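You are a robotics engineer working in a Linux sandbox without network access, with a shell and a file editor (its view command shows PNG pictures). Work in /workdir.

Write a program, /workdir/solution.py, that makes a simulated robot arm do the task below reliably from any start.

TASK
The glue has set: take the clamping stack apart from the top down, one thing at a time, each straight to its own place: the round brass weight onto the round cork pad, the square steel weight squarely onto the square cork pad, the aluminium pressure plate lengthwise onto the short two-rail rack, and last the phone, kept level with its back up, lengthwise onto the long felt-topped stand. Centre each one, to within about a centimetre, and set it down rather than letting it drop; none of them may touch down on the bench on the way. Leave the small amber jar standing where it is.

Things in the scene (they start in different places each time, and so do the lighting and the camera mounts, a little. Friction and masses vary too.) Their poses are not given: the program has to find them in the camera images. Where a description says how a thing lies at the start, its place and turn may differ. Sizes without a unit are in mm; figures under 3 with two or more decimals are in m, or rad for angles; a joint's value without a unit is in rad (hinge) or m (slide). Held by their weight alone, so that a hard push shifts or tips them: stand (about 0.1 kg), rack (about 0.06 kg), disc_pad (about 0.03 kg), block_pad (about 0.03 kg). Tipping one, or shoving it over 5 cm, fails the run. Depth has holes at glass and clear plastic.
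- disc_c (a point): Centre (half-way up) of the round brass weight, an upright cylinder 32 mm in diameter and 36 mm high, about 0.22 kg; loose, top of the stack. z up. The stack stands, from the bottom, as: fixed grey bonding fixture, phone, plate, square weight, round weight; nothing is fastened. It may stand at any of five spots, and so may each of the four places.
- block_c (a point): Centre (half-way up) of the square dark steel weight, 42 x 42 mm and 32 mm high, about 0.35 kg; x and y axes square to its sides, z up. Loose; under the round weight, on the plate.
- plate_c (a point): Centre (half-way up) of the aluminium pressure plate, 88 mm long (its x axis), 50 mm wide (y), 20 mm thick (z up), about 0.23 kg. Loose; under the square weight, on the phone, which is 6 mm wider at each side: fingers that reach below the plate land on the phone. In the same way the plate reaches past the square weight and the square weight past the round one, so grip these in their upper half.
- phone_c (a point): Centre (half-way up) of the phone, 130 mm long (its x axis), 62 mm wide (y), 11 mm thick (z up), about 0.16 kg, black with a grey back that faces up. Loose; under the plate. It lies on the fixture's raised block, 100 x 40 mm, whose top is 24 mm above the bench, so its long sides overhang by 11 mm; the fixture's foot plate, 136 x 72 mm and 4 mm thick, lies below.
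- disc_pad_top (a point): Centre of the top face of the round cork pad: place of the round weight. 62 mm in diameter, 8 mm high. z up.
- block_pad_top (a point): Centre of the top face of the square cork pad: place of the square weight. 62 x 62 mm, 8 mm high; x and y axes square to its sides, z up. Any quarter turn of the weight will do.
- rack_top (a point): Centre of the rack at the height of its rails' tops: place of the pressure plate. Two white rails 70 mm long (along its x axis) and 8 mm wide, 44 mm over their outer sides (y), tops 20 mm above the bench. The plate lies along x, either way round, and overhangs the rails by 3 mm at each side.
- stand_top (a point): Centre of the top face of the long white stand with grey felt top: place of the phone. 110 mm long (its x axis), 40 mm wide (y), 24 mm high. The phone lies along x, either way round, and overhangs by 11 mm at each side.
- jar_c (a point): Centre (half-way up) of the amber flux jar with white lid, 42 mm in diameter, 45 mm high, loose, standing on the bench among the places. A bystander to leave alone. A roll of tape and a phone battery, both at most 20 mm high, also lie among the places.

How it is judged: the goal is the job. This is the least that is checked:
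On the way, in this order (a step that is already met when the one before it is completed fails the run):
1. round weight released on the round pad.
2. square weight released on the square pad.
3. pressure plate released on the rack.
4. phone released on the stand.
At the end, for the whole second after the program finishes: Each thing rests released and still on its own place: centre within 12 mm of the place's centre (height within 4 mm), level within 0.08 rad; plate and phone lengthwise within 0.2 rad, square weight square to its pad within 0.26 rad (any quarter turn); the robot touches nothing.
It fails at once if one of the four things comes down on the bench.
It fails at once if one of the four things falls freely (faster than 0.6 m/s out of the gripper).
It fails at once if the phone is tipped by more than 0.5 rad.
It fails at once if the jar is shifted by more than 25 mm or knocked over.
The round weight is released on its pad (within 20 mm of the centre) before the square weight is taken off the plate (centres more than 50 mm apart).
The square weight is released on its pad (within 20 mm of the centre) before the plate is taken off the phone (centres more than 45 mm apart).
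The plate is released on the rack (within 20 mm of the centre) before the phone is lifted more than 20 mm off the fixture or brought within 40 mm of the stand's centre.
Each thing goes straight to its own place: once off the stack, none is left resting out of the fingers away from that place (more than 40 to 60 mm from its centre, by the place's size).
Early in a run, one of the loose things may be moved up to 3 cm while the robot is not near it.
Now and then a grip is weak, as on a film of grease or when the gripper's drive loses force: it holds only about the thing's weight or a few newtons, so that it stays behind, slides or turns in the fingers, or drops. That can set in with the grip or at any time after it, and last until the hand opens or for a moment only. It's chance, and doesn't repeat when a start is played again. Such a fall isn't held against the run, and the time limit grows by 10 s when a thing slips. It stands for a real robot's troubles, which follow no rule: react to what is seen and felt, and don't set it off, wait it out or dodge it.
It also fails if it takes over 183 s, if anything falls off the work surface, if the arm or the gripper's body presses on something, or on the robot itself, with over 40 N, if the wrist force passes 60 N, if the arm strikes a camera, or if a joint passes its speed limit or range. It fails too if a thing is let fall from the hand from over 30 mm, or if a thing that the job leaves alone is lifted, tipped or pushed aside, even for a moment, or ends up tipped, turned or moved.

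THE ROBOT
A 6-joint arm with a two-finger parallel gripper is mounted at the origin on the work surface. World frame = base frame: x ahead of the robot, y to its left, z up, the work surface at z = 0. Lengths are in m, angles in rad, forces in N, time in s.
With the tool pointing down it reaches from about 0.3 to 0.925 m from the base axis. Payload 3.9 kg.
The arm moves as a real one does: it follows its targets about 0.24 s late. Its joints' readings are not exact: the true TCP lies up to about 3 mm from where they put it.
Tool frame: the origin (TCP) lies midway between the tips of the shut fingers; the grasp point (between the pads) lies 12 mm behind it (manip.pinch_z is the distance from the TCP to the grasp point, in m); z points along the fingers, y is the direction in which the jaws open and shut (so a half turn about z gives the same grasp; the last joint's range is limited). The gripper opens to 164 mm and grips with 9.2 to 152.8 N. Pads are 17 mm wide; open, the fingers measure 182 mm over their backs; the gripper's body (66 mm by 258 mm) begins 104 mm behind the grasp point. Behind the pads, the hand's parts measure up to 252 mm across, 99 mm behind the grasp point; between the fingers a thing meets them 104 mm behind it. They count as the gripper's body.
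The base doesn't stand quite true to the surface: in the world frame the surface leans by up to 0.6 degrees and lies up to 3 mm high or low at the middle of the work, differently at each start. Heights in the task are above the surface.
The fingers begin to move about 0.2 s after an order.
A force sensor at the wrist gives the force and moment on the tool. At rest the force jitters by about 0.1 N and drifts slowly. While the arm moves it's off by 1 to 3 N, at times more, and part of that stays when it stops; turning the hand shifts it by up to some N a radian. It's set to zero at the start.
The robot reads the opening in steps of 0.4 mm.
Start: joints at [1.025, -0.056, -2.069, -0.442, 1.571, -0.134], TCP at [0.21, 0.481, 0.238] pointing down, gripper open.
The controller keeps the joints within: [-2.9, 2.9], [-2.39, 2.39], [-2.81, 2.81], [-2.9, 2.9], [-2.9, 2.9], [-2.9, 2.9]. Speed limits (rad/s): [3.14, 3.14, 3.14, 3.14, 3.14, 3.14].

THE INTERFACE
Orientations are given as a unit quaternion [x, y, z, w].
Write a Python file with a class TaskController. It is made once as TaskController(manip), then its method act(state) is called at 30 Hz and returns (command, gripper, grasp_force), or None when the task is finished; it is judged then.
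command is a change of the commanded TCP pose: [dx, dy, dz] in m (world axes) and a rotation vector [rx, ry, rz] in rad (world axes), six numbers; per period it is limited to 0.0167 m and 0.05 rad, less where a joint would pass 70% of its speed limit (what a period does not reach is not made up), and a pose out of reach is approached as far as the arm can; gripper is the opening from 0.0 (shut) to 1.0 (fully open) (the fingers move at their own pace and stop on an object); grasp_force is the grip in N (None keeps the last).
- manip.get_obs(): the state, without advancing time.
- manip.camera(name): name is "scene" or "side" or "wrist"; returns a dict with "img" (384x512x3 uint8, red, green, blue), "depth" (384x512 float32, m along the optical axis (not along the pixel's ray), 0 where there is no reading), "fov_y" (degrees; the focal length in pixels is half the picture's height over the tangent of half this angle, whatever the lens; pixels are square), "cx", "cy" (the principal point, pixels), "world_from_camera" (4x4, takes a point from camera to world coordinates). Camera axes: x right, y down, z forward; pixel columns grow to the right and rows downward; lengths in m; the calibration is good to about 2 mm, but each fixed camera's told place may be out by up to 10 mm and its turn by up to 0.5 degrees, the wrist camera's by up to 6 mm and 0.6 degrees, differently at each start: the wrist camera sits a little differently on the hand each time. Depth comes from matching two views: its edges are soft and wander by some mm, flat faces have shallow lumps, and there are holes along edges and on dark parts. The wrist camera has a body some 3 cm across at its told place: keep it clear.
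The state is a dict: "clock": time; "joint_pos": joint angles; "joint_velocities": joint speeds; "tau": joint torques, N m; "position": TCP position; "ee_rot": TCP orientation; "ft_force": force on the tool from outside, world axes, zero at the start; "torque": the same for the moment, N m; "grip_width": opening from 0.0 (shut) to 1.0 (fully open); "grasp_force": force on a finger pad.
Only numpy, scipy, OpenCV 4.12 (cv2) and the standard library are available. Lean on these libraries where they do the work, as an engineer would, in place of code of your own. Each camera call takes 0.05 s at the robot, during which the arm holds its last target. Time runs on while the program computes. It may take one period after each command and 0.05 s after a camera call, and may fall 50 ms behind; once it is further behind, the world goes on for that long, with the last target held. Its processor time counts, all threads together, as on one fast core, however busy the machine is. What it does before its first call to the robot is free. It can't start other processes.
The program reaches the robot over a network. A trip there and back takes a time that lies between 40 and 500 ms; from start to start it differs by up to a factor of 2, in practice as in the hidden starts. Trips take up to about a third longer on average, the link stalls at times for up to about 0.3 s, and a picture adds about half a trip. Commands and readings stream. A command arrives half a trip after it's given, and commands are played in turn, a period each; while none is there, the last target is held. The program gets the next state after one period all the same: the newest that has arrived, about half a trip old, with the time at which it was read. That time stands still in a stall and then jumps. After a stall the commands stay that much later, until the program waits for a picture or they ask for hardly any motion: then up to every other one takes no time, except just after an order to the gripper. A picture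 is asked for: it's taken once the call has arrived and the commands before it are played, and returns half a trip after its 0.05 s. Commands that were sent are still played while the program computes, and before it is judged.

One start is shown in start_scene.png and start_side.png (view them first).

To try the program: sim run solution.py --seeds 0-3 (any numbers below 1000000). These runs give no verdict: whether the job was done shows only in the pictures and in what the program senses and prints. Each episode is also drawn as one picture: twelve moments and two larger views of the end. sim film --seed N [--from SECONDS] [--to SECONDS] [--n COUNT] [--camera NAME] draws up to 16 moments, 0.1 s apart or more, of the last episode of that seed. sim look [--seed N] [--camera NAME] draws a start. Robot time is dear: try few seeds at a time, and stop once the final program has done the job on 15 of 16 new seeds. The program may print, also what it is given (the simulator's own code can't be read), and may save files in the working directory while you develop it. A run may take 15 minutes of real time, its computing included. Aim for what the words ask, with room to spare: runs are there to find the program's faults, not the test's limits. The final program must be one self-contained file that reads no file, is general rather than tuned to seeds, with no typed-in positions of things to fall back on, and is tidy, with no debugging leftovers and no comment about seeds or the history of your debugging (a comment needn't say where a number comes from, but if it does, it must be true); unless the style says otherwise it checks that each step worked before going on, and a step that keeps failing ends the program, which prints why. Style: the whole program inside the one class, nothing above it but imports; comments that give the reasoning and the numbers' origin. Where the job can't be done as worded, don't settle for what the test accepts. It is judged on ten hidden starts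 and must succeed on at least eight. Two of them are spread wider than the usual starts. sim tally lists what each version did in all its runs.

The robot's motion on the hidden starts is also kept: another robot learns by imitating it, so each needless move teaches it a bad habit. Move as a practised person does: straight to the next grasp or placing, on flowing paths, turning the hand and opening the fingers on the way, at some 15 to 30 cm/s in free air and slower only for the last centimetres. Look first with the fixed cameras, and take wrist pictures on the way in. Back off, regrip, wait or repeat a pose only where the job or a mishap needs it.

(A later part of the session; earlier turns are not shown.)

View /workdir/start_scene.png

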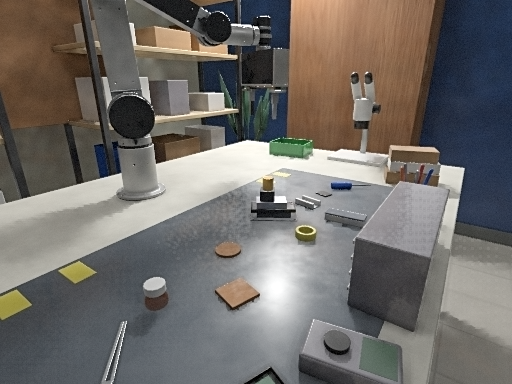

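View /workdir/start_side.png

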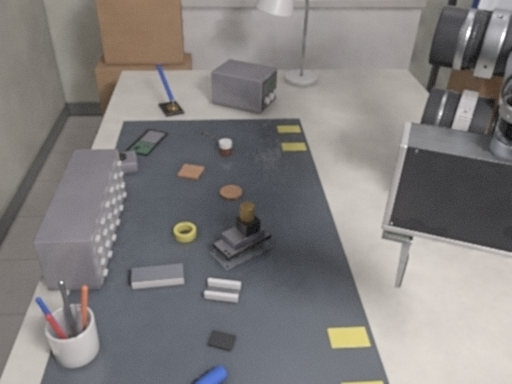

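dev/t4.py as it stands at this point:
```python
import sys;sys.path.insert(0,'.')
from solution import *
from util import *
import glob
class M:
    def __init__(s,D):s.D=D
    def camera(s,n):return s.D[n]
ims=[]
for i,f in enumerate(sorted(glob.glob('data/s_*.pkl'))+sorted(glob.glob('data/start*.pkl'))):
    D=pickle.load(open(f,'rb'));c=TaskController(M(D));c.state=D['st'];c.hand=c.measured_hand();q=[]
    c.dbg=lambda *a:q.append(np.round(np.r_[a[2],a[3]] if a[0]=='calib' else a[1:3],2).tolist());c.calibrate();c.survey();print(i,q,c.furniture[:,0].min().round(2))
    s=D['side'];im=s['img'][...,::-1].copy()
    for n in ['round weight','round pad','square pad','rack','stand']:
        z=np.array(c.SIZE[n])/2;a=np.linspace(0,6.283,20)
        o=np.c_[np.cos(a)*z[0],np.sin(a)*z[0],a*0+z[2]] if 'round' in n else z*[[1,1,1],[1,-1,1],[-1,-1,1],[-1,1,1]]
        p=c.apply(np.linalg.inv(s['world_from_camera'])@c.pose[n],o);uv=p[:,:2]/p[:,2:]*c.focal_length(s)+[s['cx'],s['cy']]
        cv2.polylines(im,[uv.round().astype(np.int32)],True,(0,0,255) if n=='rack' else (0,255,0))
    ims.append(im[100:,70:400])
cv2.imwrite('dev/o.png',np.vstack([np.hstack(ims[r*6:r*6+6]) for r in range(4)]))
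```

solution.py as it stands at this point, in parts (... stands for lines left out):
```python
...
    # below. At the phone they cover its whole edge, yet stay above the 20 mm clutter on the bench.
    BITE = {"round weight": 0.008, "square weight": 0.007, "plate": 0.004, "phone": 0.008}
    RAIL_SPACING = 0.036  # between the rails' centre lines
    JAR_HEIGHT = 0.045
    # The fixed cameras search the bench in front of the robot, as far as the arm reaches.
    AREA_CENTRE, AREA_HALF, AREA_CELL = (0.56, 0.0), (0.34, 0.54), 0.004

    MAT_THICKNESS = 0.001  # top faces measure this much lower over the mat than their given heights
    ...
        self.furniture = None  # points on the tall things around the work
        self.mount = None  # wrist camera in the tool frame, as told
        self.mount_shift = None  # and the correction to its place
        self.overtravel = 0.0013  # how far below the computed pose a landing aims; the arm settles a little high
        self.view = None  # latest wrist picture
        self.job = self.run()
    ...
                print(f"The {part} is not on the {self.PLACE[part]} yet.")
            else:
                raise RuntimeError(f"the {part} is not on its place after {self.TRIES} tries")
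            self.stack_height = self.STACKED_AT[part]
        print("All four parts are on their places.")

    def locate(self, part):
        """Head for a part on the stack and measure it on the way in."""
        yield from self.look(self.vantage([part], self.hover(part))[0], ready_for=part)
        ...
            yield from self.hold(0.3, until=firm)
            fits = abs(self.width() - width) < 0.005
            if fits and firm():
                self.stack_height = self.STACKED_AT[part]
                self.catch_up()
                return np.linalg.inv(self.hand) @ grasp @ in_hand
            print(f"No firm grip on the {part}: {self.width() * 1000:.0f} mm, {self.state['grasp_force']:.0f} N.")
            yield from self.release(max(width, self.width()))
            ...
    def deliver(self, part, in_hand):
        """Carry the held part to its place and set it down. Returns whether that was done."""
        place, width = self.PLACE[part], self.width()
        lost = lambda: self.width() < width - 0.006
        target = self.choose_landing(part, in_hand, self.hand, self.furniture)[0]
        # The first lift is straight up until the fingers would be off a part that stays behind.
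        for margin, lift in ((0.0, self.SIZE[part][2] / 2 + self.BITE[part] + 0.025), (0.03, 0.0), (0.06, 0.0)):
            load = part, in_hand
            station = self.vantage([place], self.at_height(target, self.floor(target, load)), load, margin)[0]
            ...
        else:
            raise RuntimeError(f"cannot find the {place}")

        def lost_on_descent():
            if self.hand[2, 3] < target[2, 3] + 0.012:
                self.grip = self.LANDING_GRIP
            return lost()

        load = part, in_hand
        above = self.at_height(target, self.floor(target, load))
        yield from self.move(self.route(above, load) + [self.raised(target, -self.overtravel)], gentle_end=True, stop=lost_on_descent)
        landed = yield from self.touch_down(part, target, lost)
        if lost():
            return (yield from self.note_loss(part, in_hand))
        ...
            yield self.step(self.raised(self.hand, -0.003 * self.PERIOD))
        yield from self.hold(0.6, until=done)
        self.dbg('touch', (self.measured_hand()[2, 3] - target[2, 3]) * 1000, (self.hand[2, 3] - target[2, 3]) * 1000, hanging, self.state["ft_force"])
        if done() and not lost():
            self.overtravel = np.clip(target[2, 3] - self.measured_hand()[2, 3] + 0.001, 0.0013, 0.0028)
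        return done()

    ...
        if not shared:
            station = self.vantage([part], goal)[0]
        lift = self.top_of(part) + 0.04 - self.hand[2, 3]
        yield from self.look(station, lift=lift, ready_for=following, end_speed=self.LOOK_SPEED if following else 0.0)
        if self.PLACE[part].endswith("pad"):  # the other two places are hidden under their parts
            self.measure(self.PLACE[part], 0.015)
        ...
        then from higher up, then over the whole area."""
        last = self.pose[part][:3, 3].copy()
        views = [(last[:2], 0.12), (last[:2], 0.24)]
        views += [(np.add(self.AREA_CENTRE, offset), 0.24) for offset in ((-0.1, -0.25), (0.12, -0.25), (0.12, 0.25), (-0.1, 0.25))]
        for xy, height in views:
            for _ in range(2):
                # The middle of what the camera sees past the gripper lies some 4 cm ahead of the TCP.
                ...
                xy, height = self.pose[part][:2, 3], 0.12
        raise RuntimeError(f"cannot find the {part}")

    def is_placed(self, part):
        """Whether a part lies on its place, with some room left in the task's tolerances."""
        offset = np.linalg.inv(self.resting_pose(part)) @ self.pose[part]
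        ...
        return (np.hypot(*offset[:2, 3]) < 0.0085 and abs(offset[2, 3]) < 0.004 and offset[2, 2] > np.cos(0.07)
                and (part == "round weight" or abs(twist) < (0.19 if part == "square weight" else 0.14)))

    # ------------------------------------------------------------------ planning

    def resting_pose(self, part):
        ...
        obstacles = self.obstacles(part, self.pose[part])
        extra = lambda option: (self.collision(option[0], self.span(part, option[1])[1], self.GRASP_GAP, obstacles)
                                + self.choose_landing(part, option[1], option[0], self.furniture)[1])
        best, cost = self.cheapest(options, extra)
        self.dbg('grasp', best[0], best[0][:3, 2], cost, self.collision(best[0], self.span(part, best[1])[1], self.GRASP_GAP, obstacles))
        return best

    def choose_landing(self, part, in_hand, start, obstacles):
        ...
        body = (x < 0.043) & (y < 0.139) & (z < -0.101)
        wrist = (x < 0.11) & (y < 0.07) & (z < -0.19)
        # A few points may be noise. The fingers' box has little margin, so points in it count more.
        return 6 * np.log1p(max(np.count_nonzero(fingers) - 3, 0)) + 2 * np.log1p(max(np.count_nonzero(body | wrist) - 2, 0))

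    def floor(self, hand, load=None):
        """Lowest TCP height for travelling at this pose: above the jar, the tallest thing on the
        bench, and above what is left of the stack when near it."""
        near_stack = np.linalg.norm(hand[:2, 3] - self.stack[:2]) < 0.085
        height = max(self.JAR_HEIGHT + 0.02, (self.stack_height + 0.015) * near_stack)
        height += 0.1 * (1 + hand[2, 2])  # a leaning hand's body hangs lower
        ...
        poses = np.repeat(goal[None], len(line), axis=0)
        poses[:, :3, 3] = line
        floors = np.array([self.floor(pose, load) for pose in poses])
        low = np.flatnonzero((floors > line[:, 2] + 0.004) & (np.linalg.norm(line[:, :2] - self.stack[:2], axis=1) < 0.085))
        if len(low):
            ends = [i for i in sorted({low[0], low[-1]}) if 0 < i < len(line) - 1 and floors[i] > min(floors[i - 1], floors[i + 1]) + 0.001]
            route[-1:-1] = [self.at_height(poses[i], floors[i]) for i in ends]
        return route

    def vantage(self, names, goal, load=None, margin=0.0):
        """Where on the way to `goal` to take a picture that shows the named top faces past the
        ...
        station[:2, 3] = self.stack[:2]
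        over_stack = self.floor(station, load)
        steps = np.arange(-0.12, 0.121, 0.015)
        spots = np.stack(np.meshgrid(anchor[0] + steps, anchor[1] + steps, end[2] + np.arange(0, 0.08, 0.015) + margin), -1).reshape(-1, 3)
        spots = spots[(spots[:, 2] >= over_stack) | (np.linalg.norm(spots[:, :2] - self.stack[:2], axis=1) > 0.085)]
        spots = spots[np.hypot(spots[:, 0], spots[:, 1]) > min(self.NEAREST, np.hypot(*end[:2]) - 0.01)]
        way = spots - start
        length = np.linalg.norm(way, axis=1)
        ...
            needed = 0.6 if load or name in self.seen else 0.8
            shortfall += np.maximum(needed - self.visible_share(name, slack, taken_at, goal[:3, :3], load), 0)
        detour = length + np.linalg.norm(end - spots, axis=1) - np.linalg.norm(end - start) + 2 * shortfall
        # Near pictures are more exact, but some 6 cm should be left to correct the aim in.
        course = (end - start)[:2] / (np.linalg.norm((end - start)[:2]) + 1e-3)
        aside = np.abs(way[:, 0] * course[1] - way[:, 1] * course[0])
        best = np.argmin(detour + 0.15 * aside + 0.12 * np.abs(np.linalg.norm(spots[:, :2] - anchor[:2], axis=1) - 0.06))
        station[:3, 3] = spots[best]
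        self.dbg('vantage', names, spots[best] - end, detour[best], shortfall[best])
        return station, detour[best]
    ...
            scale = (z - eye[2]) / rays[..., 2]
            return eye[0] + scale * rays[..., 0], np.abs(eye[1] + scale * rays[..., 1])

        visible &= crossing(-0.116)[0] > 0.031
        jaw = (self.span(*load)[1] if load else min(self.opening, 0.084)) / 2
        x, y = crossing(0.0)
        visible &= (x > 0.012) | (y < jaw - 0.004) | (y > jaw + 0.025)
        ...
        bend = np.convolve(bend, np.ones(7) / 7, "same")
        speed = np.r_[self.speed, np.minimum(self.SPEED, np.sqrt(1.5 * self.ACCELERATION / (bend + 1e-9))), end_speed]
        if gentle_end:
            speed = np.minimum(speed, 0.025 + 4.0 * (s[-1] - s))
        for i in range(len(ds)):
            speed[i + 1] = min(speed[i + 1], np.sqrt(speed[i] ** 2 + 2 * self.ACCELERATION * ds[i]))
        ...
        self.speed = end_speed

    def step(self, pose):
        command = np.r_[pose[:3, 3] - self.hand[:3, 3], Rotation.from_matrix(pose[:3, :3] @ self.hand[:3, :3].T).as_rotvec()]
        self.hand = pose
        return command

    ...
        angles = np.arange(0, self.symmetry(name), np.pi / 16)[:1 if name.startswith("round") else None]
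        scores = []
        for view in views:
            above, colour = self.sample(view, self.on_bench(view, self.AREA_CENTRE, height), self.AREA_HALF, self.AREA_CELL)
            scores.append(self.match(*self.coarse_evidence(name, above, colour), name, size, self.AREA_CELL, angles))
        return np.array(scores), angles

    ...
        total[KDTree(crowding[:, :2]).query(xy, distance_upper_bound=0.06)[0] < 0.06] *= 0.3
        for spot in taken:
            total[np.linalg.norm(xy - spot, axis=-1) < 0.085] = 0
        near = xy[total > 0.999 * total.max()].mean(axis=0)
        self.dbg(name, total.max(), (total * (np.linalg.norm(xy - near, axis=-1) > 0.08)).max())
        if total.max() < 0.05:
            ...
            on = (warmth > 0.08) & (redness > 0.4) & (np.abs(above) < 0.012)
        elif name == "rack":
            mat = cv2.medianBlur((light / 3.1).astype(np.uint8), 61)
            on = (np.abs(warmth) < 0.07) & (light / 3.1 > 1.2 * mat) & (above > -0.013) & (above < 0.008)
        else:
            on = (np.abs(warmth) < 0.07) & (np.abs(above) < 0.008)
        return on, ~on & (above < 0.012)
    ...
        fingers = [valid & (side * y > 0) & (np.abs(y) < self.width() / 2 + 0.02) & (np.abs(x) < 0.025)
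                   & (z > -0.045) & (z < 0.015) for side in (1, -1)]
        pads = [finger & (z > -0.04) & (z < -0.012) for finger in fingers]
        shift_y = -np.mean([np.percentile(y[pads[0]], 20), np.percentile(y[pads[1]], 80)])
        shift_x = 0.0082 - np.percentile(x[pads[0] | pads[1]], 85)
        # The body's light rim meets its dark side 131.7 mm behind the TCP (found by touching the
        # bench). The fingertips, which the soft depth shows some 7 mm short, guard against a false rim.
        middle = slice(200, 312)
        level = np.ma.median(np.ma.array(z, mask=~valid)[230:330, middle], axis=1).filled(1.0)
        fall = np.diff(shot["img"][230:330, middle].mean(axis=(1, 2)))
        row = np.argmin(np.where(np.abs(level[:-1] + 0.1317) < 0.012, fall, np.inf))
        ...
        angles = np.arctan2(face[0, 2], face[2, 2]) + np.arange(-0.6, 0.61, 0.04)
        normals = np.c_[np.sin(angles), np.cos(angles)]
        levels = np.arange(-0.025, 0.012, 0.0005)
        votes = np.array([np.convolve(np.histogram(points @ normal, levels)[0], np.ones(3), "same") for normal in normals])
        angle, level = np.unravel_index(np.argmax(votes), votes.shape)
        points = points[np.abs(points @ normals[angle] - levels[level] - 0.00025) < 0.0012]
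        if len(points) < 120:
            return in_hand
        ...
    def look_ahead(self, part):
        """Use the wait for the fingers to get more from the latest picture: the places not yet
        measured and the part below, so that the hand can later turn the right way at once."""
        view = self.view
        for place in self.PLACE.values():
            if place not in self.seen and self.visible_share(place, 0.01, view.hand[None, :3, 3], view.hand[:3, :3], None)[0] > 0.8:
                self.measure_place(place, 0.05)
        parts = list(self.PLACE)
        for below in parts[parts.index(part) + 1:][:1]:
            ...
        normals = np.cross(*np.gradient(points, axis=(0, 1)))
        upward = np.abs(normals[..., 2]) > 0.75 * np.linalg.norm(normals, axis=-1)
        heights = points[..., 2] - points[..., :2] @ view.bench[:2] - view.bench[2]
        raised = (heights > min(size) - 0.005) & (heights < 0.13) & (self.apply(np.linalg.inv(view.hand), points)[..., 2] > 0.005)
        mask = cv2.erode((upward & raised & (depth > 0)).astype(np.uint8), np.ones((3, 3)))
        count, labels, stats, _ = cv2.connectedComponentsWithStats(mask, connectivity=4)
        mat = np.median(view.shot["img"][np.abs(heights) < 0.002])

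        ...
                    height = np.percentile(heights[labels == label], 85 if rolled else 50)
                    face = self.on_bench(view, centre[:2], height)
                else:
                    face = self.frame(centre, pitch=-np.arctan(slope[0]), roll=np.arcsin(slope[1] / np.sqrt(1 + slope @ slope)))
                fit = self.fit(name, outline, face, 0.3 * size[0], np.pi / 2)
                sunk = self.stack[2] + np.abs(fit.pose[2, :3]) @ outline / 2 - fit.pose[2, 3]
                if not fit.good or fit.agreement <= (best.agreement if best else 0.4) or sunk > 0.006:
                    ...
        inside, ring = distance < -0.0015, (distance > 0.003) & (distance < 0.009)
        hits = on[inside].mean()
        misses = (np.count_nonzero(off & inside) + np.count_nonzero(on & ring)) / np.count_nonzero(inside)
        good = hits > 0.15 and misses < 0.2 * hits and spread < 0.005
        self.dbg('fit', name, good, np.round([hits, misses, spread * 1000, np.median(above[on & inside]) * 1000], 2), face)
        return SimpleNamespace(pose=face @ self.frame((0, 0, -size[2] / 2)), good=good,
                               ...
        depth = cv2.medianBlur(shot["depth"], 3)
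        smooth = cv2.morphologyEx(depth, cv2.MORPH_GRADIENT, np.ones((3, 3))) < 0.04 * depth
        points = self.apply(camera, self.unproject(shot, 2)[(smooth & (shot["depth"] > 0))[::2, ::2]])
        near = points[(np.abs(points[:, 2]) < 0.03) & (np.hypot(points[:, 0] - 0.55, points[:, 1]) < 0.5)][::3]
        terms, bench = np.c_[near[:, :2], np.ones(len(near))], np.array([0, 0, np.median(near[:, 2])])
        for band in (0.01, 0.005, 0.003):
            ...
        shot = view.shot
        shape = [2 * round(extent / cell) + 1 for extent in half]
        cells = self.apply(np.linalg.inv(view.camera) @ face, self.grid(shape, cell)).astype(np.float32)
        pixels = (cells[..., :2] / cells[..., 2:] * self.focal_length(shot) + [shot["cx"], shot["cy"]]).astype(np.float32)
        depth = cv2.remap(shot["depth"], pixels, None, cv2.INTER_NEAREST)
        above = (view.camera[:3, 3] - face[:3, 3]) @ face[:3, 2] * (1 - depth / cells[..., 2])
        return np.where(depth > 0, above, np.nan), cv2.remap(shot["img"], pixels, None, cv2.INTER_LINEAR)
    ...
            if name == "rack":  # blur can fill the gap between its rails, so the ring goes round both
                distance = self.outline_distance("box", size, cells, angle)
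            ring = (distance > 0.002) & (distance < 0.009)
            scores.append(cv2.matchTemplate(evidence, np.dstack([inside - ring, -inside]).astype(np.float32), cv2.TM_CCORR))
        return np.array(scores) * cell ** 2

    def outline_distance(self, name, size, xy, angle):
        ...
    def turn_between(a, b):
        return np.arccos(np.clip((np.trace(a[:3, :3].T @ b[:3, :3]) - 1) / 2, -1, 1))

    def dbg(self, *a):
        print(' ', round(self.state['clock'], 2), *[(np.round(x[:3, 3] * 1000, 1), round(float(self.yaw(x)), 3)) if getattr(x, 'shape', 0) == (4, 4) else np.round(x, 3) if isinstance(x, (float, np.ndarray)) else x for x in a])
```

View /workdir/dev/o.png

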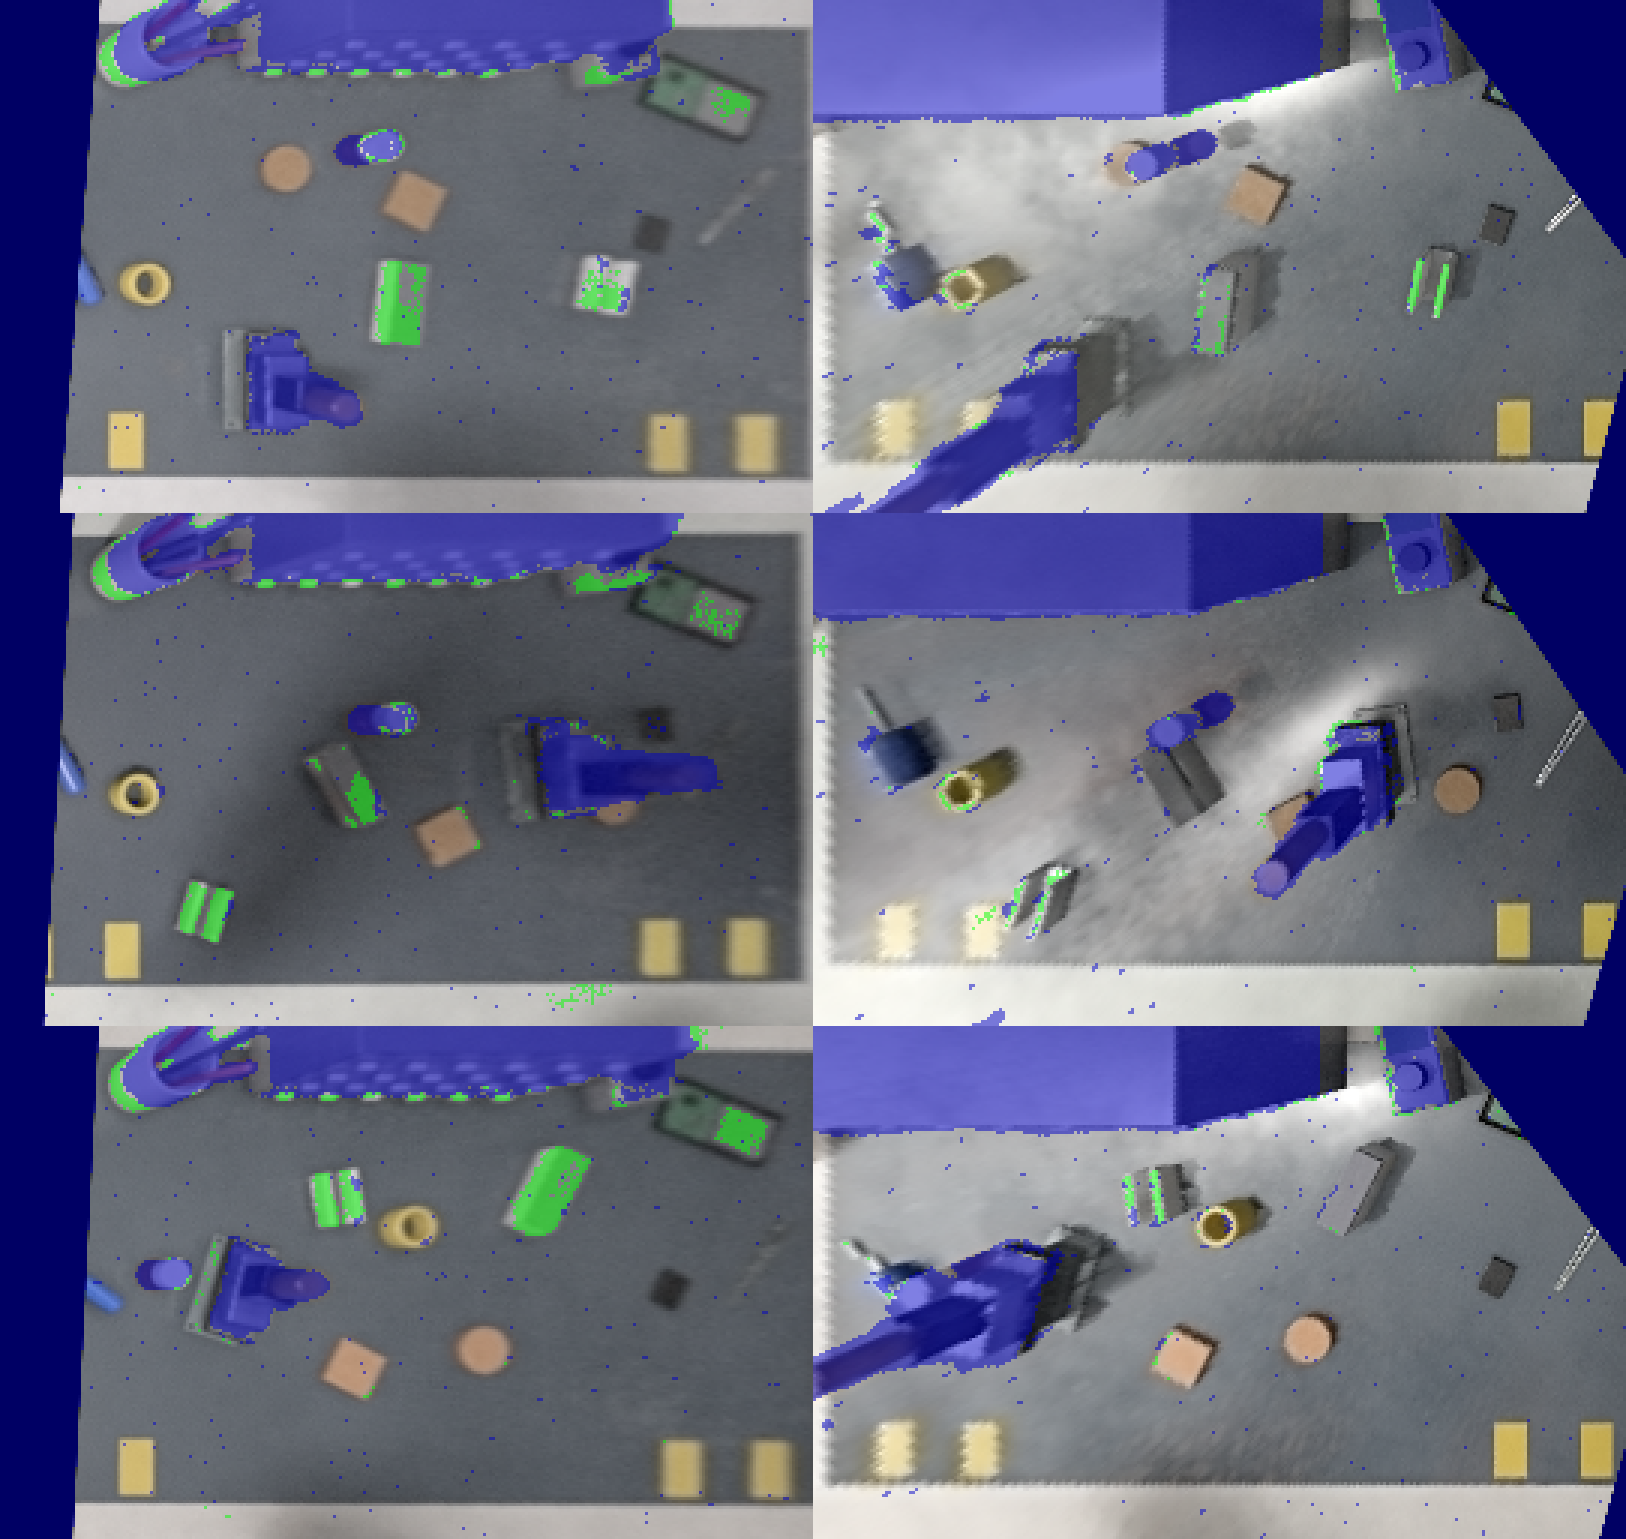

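```bash
cd /workdir; python3 - <<'E'
s=open('solution.py').read()
a='''            on = (np.abs(warmth) < 0.07) & (light / 3.1 > 1.2 * mat) & (above > -0.013) & (above < 0.008)
'''
assert a in s
s=s.replace(a,'''            white = (np.abs(warmth) < 0.07) & (light / 3.1 > 1.35 * mat)
            # Its rails are only a few pixels wide, so cells that miss them count half.
            return white & (above > -0.015) & (above < 0.013), 0.5 * (~white & (above < 0.012))
''')
open('solution.py','w').write(s)
E
OMP_NUM_THREADS=1 OPENBLAS_NUM_THREADS=1 python3 dev/t4.py | sed -E 's/.*\], (\[[0-9., ]*\]), \[\[.*/\1/' | tr '\n' ' '
```

View /workdir/dev/o.png

```text
[0.93, 0.08] [0.6, 0.16] [0.76, 0.09] [0.53, 0.07] [0.6, 0.18] [0.78, 0.09] [0.62, 0.21] [0.53, 0.18] [0.84, 0.05] [0.73, 0.18] [0.77, 0.07] [0.59, 0.1] [0.79, 0.08] [0.81, 0.08] [0.79, 0.06] [0.76, 0.09] [0.72, 0.16] [0.88, 0.07] [0.81, 0.12] [0.69, 0.06] [0.8, 0.19] [0.63, 0.12] [0.55, 0.07] [0.91, 0.07] [0.67, 0.1] [0.82, 0.09] [0.66, 0.18] [0.71, 0.07] [0.93, 0.13] [0.8, 0.08] [0.68, 0.12] [0.85, 0.06] [0.67, 0.1] [0.58, 0.12] [0.59, 0.15] [0.72, 0.12]
```

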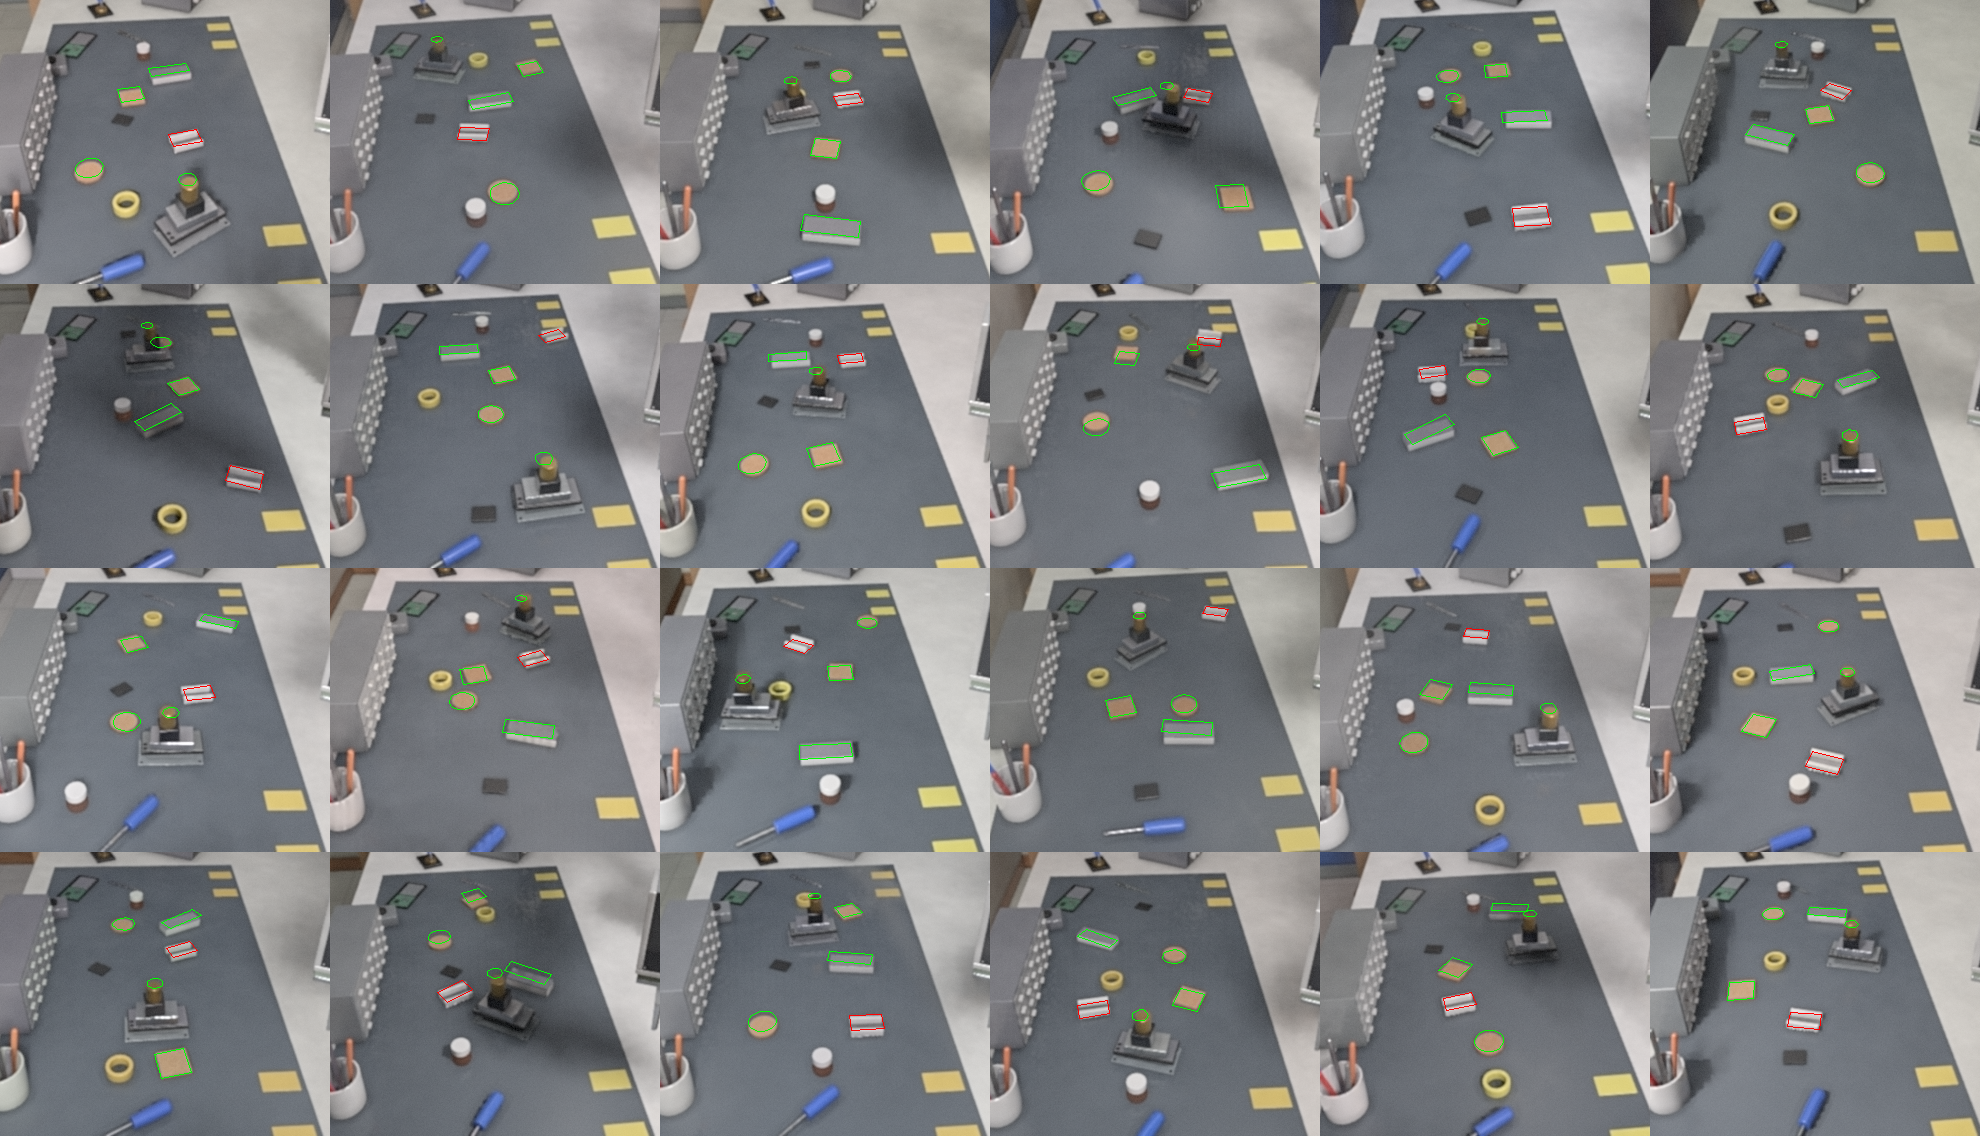

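```bash
cd /workdir; cp solution.py dev/solution_dbg.py; python3 - <<'E'
import re
s=open('solution.py').read()
s=s[:s.index("\n    def dbg(self")]
s=''.join(l for l in s.splitlines(True) if 'self.dbg(' not in l and 'near = xy[total > 0.999' not in l)
def rep(a,b):
    global s
    assert s.count(a)==1,(s.count(a),a)
    s=s.replace(a,b)
rep('''        best, cost = self.cheapest(options, extra)
        return best
''','''        return self.cheapest(options, extra)[0]
''')
rep('''            self.stack_height = self.STACKED_AT[part]
        print("All four''','''            self.stack_height = self.STACKED_AT[part]
            distance, twist = self.misplacement(part)[:2]
            print(f"The {part} is on the {self.PLACE[part]}, off by {distance * 1000:.1f} mm and {twist:.2f} rad.")
        print("All four''')
i=s.index("    def is_placed");j=s.index("    # ------------------------------------------------------------------ planning")
s=s[:i]+'''    def misplacement(self, part):
        """How far a part is from resting on its place: sideways, in turn, in height and in tilt."""
        offset = np.linalg.inv(self.resting_pose(part)) @ self.pose[part]
        twist = 0.0 if part == "round weight" else self.near_angle(self.yaw(offset), 0.0, self.symmetry(part))
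        return np.hypot(*offset[:2, 3]), abs(twist), abs(offset[2, 3]), np.arccos(np.clip(offset[2, 2], -1, 1))

    def is_placed(self, part):
        """Sideways and in turn, the limits are about 70% of the task's, leaving room for measuring error."""
        limits = 0.0085, 0.19 if part == "square weight" else 0.14, 0.004, 0.07
        return bool(np.less(self.misplacement(part), limits).all())

'''+s[j:]
rep("    JAR_HEIGHT = 0.045\n","    JAR_HEIGHT = 0.045\n    STACK_ZONE = 0.085  # radius within which the open fingers or a load could meet the stack's weights\n")
s=s.replace("self.stack[:2]) < 0.085","self.stack[:2]) < self.STACK_ZONE")
rep('''        low = np.flatnonzero((floors > line[:, 2] + 0.004) & (np.linalg.norm(line[:, :2] - self.stack[:2], axis=1) < 0.085))
        if len(low):
            ends = [i for i in sorted({low[0], low[-1]}) if 0 < i < len(line) - 1 and floors[i] > min(floors[i - 1], floors[i + 1]) + 0.001]
            route[-1:-1] = [self.at_height(poses[i], floors[i]) for i in ends]
        return route
''','''        # The floor steps up at the rim of the stack's zone; pass over any step that the line would cut.
        route[-1:-1] = [self.at_height(poses[i], floors[i]) for i in range(1, len(line) - 1)
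                        if floors[i] > max(line[i, 2] + 0.004, min(floors[i - 1], floors[i + 1]) + 0.001)]
        return route
''')
rep('''        spots = np.stack(np.meshgrid(anchor[0] + steps, anchor[1] + steps, end[2] + np.arange(0, 0.08, 0.015) + margin), -1).reshape(-1, 3)
        spots = spots[(spots[:, 2] >= over_stack) | (np.linalg.norm(spots[:, :2] - self.stack[:2], axis=1) > 0.085)]
''','''        heights = end[2] + margin + np.arange(0, 0.08, 0.015)
        spots = np.stack(np.meshgrid(anchor[0] + steps, anchor[1] + steps, heights), -1).reshape(-1, 3)
        off_stack = np.linalg.norm(spots[:, :2] - self.stack[:2], axis=1) > self.STACK_ZONE
        spots = spots[off_stack | (spots[:, 2] >= over_stack)]
''')
rep('''        # Near pictures are more exact, but some 6 cm should be left to correct the aim in.
''','''        # Keep to the straight course, and leave some 6 cm of it to correct the aim in.
''')
rep('''        best = np.argmin(detour + 0.15 * aside + 0.12 * np.abs(np.linalg.norm(spots[:, :2] - anchor[:2], axis=1) - 0.06))
''','''        remaining = np.linalg.norm(spots[:, :2] - anchor[:2], axis=1)
        best = np.argmin(detour + 0.15 * aside + 0.12 * np.abs(remaining - 0.06))
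''')
rep('''        yield from self.move(self.route(above, load) + [self.raised(target, -self.overtravel)], gentle_end=True, stop=lost_on_descent)
''','''        route = self.route(above, load) + [self.raised(target, -self.overtravel)]
        yield from self.move(route, gentle_end=True, stop=lost_on_descent)
''')
rep('''        def lost_on_descent():
''','''        def lost_on_descent():
            """Called each period of the descent; eases the grip for the last 12 mm."""
''')
rep("        lost = lambda: self.width() < width - 0.006\n","        lost = lambda: self.width() < width - 0.006  # the fingers close further only on nothing\n")
rep("        # The first lift is straight up until the fingers would be off a part that stays behind.\n",
    "        # The lift is straight up until the fingers would be off a part that stays behind. If the\n        # place does not show, it has been moved, and the next pictures take in more around it.\n")
rep("        if done() and not lost():\n","        if done() and not lost():  # much of the height error recurs, so the next landing allows for it\n")
rep('''        views += [(np.add(self.AREA_CENTRE, offset), 0.24) for offset in ((-0.1, -0.25), (0.12, -0.25), (0.12, 0.25), (-0.1, 0.25))]
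''','''        for quarter in ((-1, -1), (1, -1), (1, 1), (-1, 1)):  # from that height a view spans about 0.3 x 0.6 m
            views.append((self.AREA_CENTRE + np.multiply(quarter, (0.11, 0.25)), 0.24))
''')
rep('''        return 6 * np.log1p(max(np.count_nonzero(fingers) - 3, 0)) + 2 * np.log1p(max(np.count_nonzero(body | wrist) - 2, 0))
''','''        in_fingers, in_hand = np.count_nonzero(fingers), np.count_nonzero(body | wrist)
        return 6 * np.log1p(max(in_fingers - 3, 0)) + 2 * np.log1p(max(in_hand - 2, 0))
''')
rep('''        command = np.r_[pose[:3, 3] - self.hand[:3, 3], Rotation.from_matrix(pose[:3, :3] @ self.hand[:3, :3].T).as_rotvec()]
''','''        turn = Rotation.from_matrix(pose[:3, :3] @ self.hand[:3, :3].T).as_rotvec()
        command = np.r_[pose[:3, 3] - self.hand[:3, 3], turn]
''')
rep('''        view = self.view
        for place in self.PLACE.values():
            if place not in self.seen and self.visible_share(place, 0.01, view.hand[None, :3, 3], view.hand[:3, :3], None)[0] > 0.8:
''','''        positions, rotation = self.view.hand[None, :3, 3], self.view.hand[:3, :3]
        for place in self.PLACE.values():
            if place not in self.seen and self.visible_share(place, 0.01, positions, rotation, None)[0] > 0.8:
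''')
rep('''            above, colour = self.sample(view, self.on_bench(view, self.AREA_CENTRE, height), self.AREA_HALF, self.AREA_CELL)
''','''            face = self.on_bench(view, self.AREA_CENTRE, height)
            above, colour = self.sample(view, face, self.AREA_HALF, self.AREA_CELL)
''')
rep('''        raised = (heights > min(size) - 0.005) & (heights < 0.13) & (self.apply(np.linalg.inv(view.hand), points)[..., 2] > 0.005)
''','''        below_hand = self.apply(np.linalg.inv(view.hand), points)[..., 2] > 0.005
        raised = (heights > min(size) - 0.005) & (heights < 0.13) & below_hand
''')
rep("count, labels, stats, _ =","_, labels, stats, _ =")
rep('''                    face = self.frame(centre, pitch=-np.arctan(slope[0]), roll=np.arcsin(slope[1] / np.sqrt(1 + slope @ slope)))
''','''                    roll = np.arcsin(slope[1] / np.sqrt(1 + slope @ slope))
                    face = self.frame(centre, pitch=-np.arctan(slope[0]), roll=roll)
''')
rep("        visible &= crossing(-0.116)[0] > 0.031\n","        # The body's lower edge, 116 mm up the tool and 33 mm out, then the fingers, then the load.\n        visible &= crossing(-0.116)[0] > 0.031\n")
rep("        shift_y = -np.mean(","        # The pads' inner faces lie evenly about the TCP; their front edges, 8.5 mm ahead of it,\n        # read about 8.2 mm at this percentile.\n        shift_y = -np.mean(")
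rep("        middle = slice(200, 312)\n","        middle = slice(200, 312)  # columns between the fingers; rows 230 to 330 take in the rim\n")
rep("            speed = np.minimum(speed, 0.025 + 4.0 * (s[-1] - s))","            speed = np.minimum(speed, 0.025 + 4.0 * (s[-1] - s))  # 10 cm/s at 2 cm from the end")
rep("        good = hits > 0.15 and","        # Much of a face may be hidden, but what shows must agree and fix the position to 5 mm.\n        good = hits > 0.15 and")
rep("        self.overtravel = 0.0013  # how far below the computed pose a landing aims; the arm settles a little high","        self.overtravel = 0.0013  # a landing aims this far too low, as the arm settles a little high")
rep("np.hypot(points[:, 0] - 0.55, points[:, 1]) < 0.5)][::3]","np.linalg.norm(points[:, :2] - self.AREA_CENTRE, axis=1) < 0.5)][::3]")
rep("        near = points[(np.abs(points[:, 2]) < 0.03) & (np.linalg.norm(points[:, :2] - self.AREA_CENTRE, axis=1) < 0.5)][::3]","        in_area = np.linalg.norm(points[:, :2] - self.AREA_CENTRE, axis=1) < 0.5\n        near = points[in_area & (np.abs(points[:, 2]) < 0.03)][::3]")
rep('''        votes = np.array([np.convolve(np.histogram(points @ normal, levels)[0], np.ones(3), "same") for normal in normals])
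''','''        votes = np.array([np.convolve(np.histogram(points @ normal, levels)[0], np.ones(3), "same")
                          for normal in normals])
''')
rep('''        pixels = (cells[..., :2] / cells[..., 2:] * self.focal_length(shot) + [shot["cx"], shot["cy"]]).astype(np.float32)
''','''        pixels = np.float32(cells[..., :2] / cells[..., 2:] * self.focal_length(shot) + [shot["cx"], shot["cy"]])
''')
rep('''            scores.append(cv2.matchTemplate(evidence, np.dstack([inside - ring, -inside]).astype(np.float32), cv2.TM_CCORR))
''','''            template = np.dstack([inside - ring, -inside]).astype(np.float32)
            scores.append(cv2.matchTemplate(evidence, template, cv2.TM_CCORR))
''')
rep('''        yield from self.look(station, lift=lift, ready_for=following, end_speed=self.LOOK_SPEED if following else 0.0)''','''        yield from self.look(station, lift=lift, ready_for=following, end_speed=self.LOOK_SPEED if following else 0.0)''')
open('solution.py','w').write(s)
E
awk 'length>120{print FILENAME": "FNR": "length}' solution.py; grep -n dbg solution.py; tail -5 solution.py; wc -l solution.py; sim run solution.py --seeds 200-207
```

```text
solution.py: 342: 121
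solution.py: 374: 121
solution.py: 845: 121
        return angle + period * np.round((wanted - angle) / period)

    @staticmethod
    def turn_between(a, b):
        return np.arccos(np.clip((np.trace(a[:3, :3].T @ b[:3, :3]) - 1) / 2, -1, 1))
987 solution.py
seed 200: ran (28.76 s, 0.53 s of it while the program computed)
  peaks (forces smoothed over 0.04 s; joint_speed as a share of its limit): {'wrist_N': 16.55, 'joint_speed': 0.36}
  printed:
    The round weight is on the round pad, off by 0.5 mm and 0.00 rad.
    The square weight is on the square pad, off by 3.8 mm and 0.06 rad.
    The plate is on the rack, off by 1.3 mm and 0.01 rad.
    The phone is on the stand, off by 0.9 mm and 0.00 rad.
    All four parts are on their places.
seed 201: ran (36.82 s, 0.36 s of it while the program computed)
  peaks (forces smoothed over 0.04 s; joint_speed as a share of its limit): {'wrist_N': 14.43, 'joint_speed': 0.32}
  printed:
    The round weight is on the round pad, off by 3.0 mm and 0.00 rad.
    The square weight is on the square pad, off by 2.0 mm and 0.03 rad.
    The plate is on the rack, off by 2.8 mm and 0.00 rad.
    The phone slipped out of the fingers.
    The phone is not on the stand yet.
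    The phone is on the stand, off by 1.2 mm and 0.01 rad.
    All four parts are on their places.
seed 202: ran (34.28 s, 0.59 s of it while the program computed)
  peaks (forces smoothed over 0.04 s; joint_speed as a share of its limit): {'wrist_N': 10.93, 'joint_speed': 0.26}
  printed:
    The round weight is on the round pad, off by 1.7 mm and 0.00 rad.
    The square weight is on the square pad, off by 1.8 mm and 0.00 rad.
    The plate is on the rack, off by 1.9 mm and 0.04 rad.
    The phone is on the stand, off by 2.8 mm and 0.01 rad.
    All four parts are on their places.
seed 203: ran (33.22 s, 0.54 s of it while the program computed)
  peaks (forces smoothed over 0.04 s; joint_speed as a share of its limit): {'wrist_N': 11.91, 'joint_speed': 0.38}
  printed:
    The round weight is on the round pad, off by 0.9 mm and 0.00 rad.
    The square weight is on the square pad, off by 2.2 mm and 0.04 rad.
    The plate is on the rack, off by 1.4 mm and 0.00 rad.
    The phone is on the stand, off by 0.7 mm and 0.01 rad.
    All four parts are on their places.
seed 204: ran (36.04 s, 0.65 s of it while the program computed)
  peaks (forces smoothed over 0.04 s; joint_speed as a share of its limit): {'wrist_N': 11.61, 'joint_speed': 0.35}
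  printed:
    The round weight is on the round pad, off by 2.7 mm and 0.00 rad.
    The square weight is on the square pad, off by 3.8 mm and 0.09 rad.
    The plate is on the rack, off by 3.6 mm and 0.00 rad.
    The phone slipped out of the fingers.
    The phone is not on the stand yet.
    The phone is on the stand, off by 1.5 mm and 0.00 rad.
    All four parts are on their places.
seed 205: ran (34.35 s, 0.36 s of it while the program computed)
  peaks (forces smoothed over 0.04 s; joint_speed as a share of its limit): {'wrist_N': 15.6, 'joint_speed': 0.35}
  printed:
    The round weight is on the round pad, off by 0.9 mm and 0.00 rad.
    The square weight is on the square pad, off by 3.8 mm and 0.00 rad.
    The plate is on the rack, off by 1.8 mm and 0.00 rad.
    The phone is on the stand, off by 0.8 mm and 0.00 rad.
    All four parts are on their places.
seed 206: ran (32.13 s, 0.74 s of it while the program computed)
  peaks (forces smoothed over 0.04 s; joint_speed as a share of its limit): {'wrist_N': 20.66, 'joint_speed': 0.38}
  printed:
    The round weight is on the round pad, off by 1.9 mm and 0.00 rad.
    The square weight is on the square pad, off by 0.6 mm and 0.05 rad.
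    The plate is on the rack, off by 2.3 mm and 0.01 rad.
    The phone is on the stand, off by 1.4 mm and 0.00 rad.
    All four parts are on their places.
seed 207: ran (26.47 s, 0.42 s of it while the program computed)
  peaks (forces smoothed over 0.04 s; joint_speed as a share of its limit): {'wrist_N': 21.82, 'joint_speed': 0.28}
  printed:
    The round weight is on the round pad, off by 0.9 mm and 0.00 rad.
    The square weight is on the square pad, off by 2.0 mm and 0.03 rad.
    The plate is on the rack, off by 2.3 mm and 0.01 rad.
    The phone is on the stand, off by 2.2 mm and 0.00 rad.
    All four parts are on their places.
seed 200 drawn, picture: /workdir/pics/film_72_200.png
seed 201 drawn, picture: /workdir/pics/film_72_201.png
seed 202 drawn, picture: /workdir/pics/film_72_202.png
seed 203 drawn, picture: /workdir/pics/film_72_203.png
seed 204 drawn, picture: /workdir/pics/film_72_204.png
seed 205 drawn, picture: /workdir/pics/film_72_205.png
seed 206 drawn, picture: /workdir/pics/film_72_206.png
seed 207 drawn, picture: /workdir/pics/film_72_207.png
8 run
```

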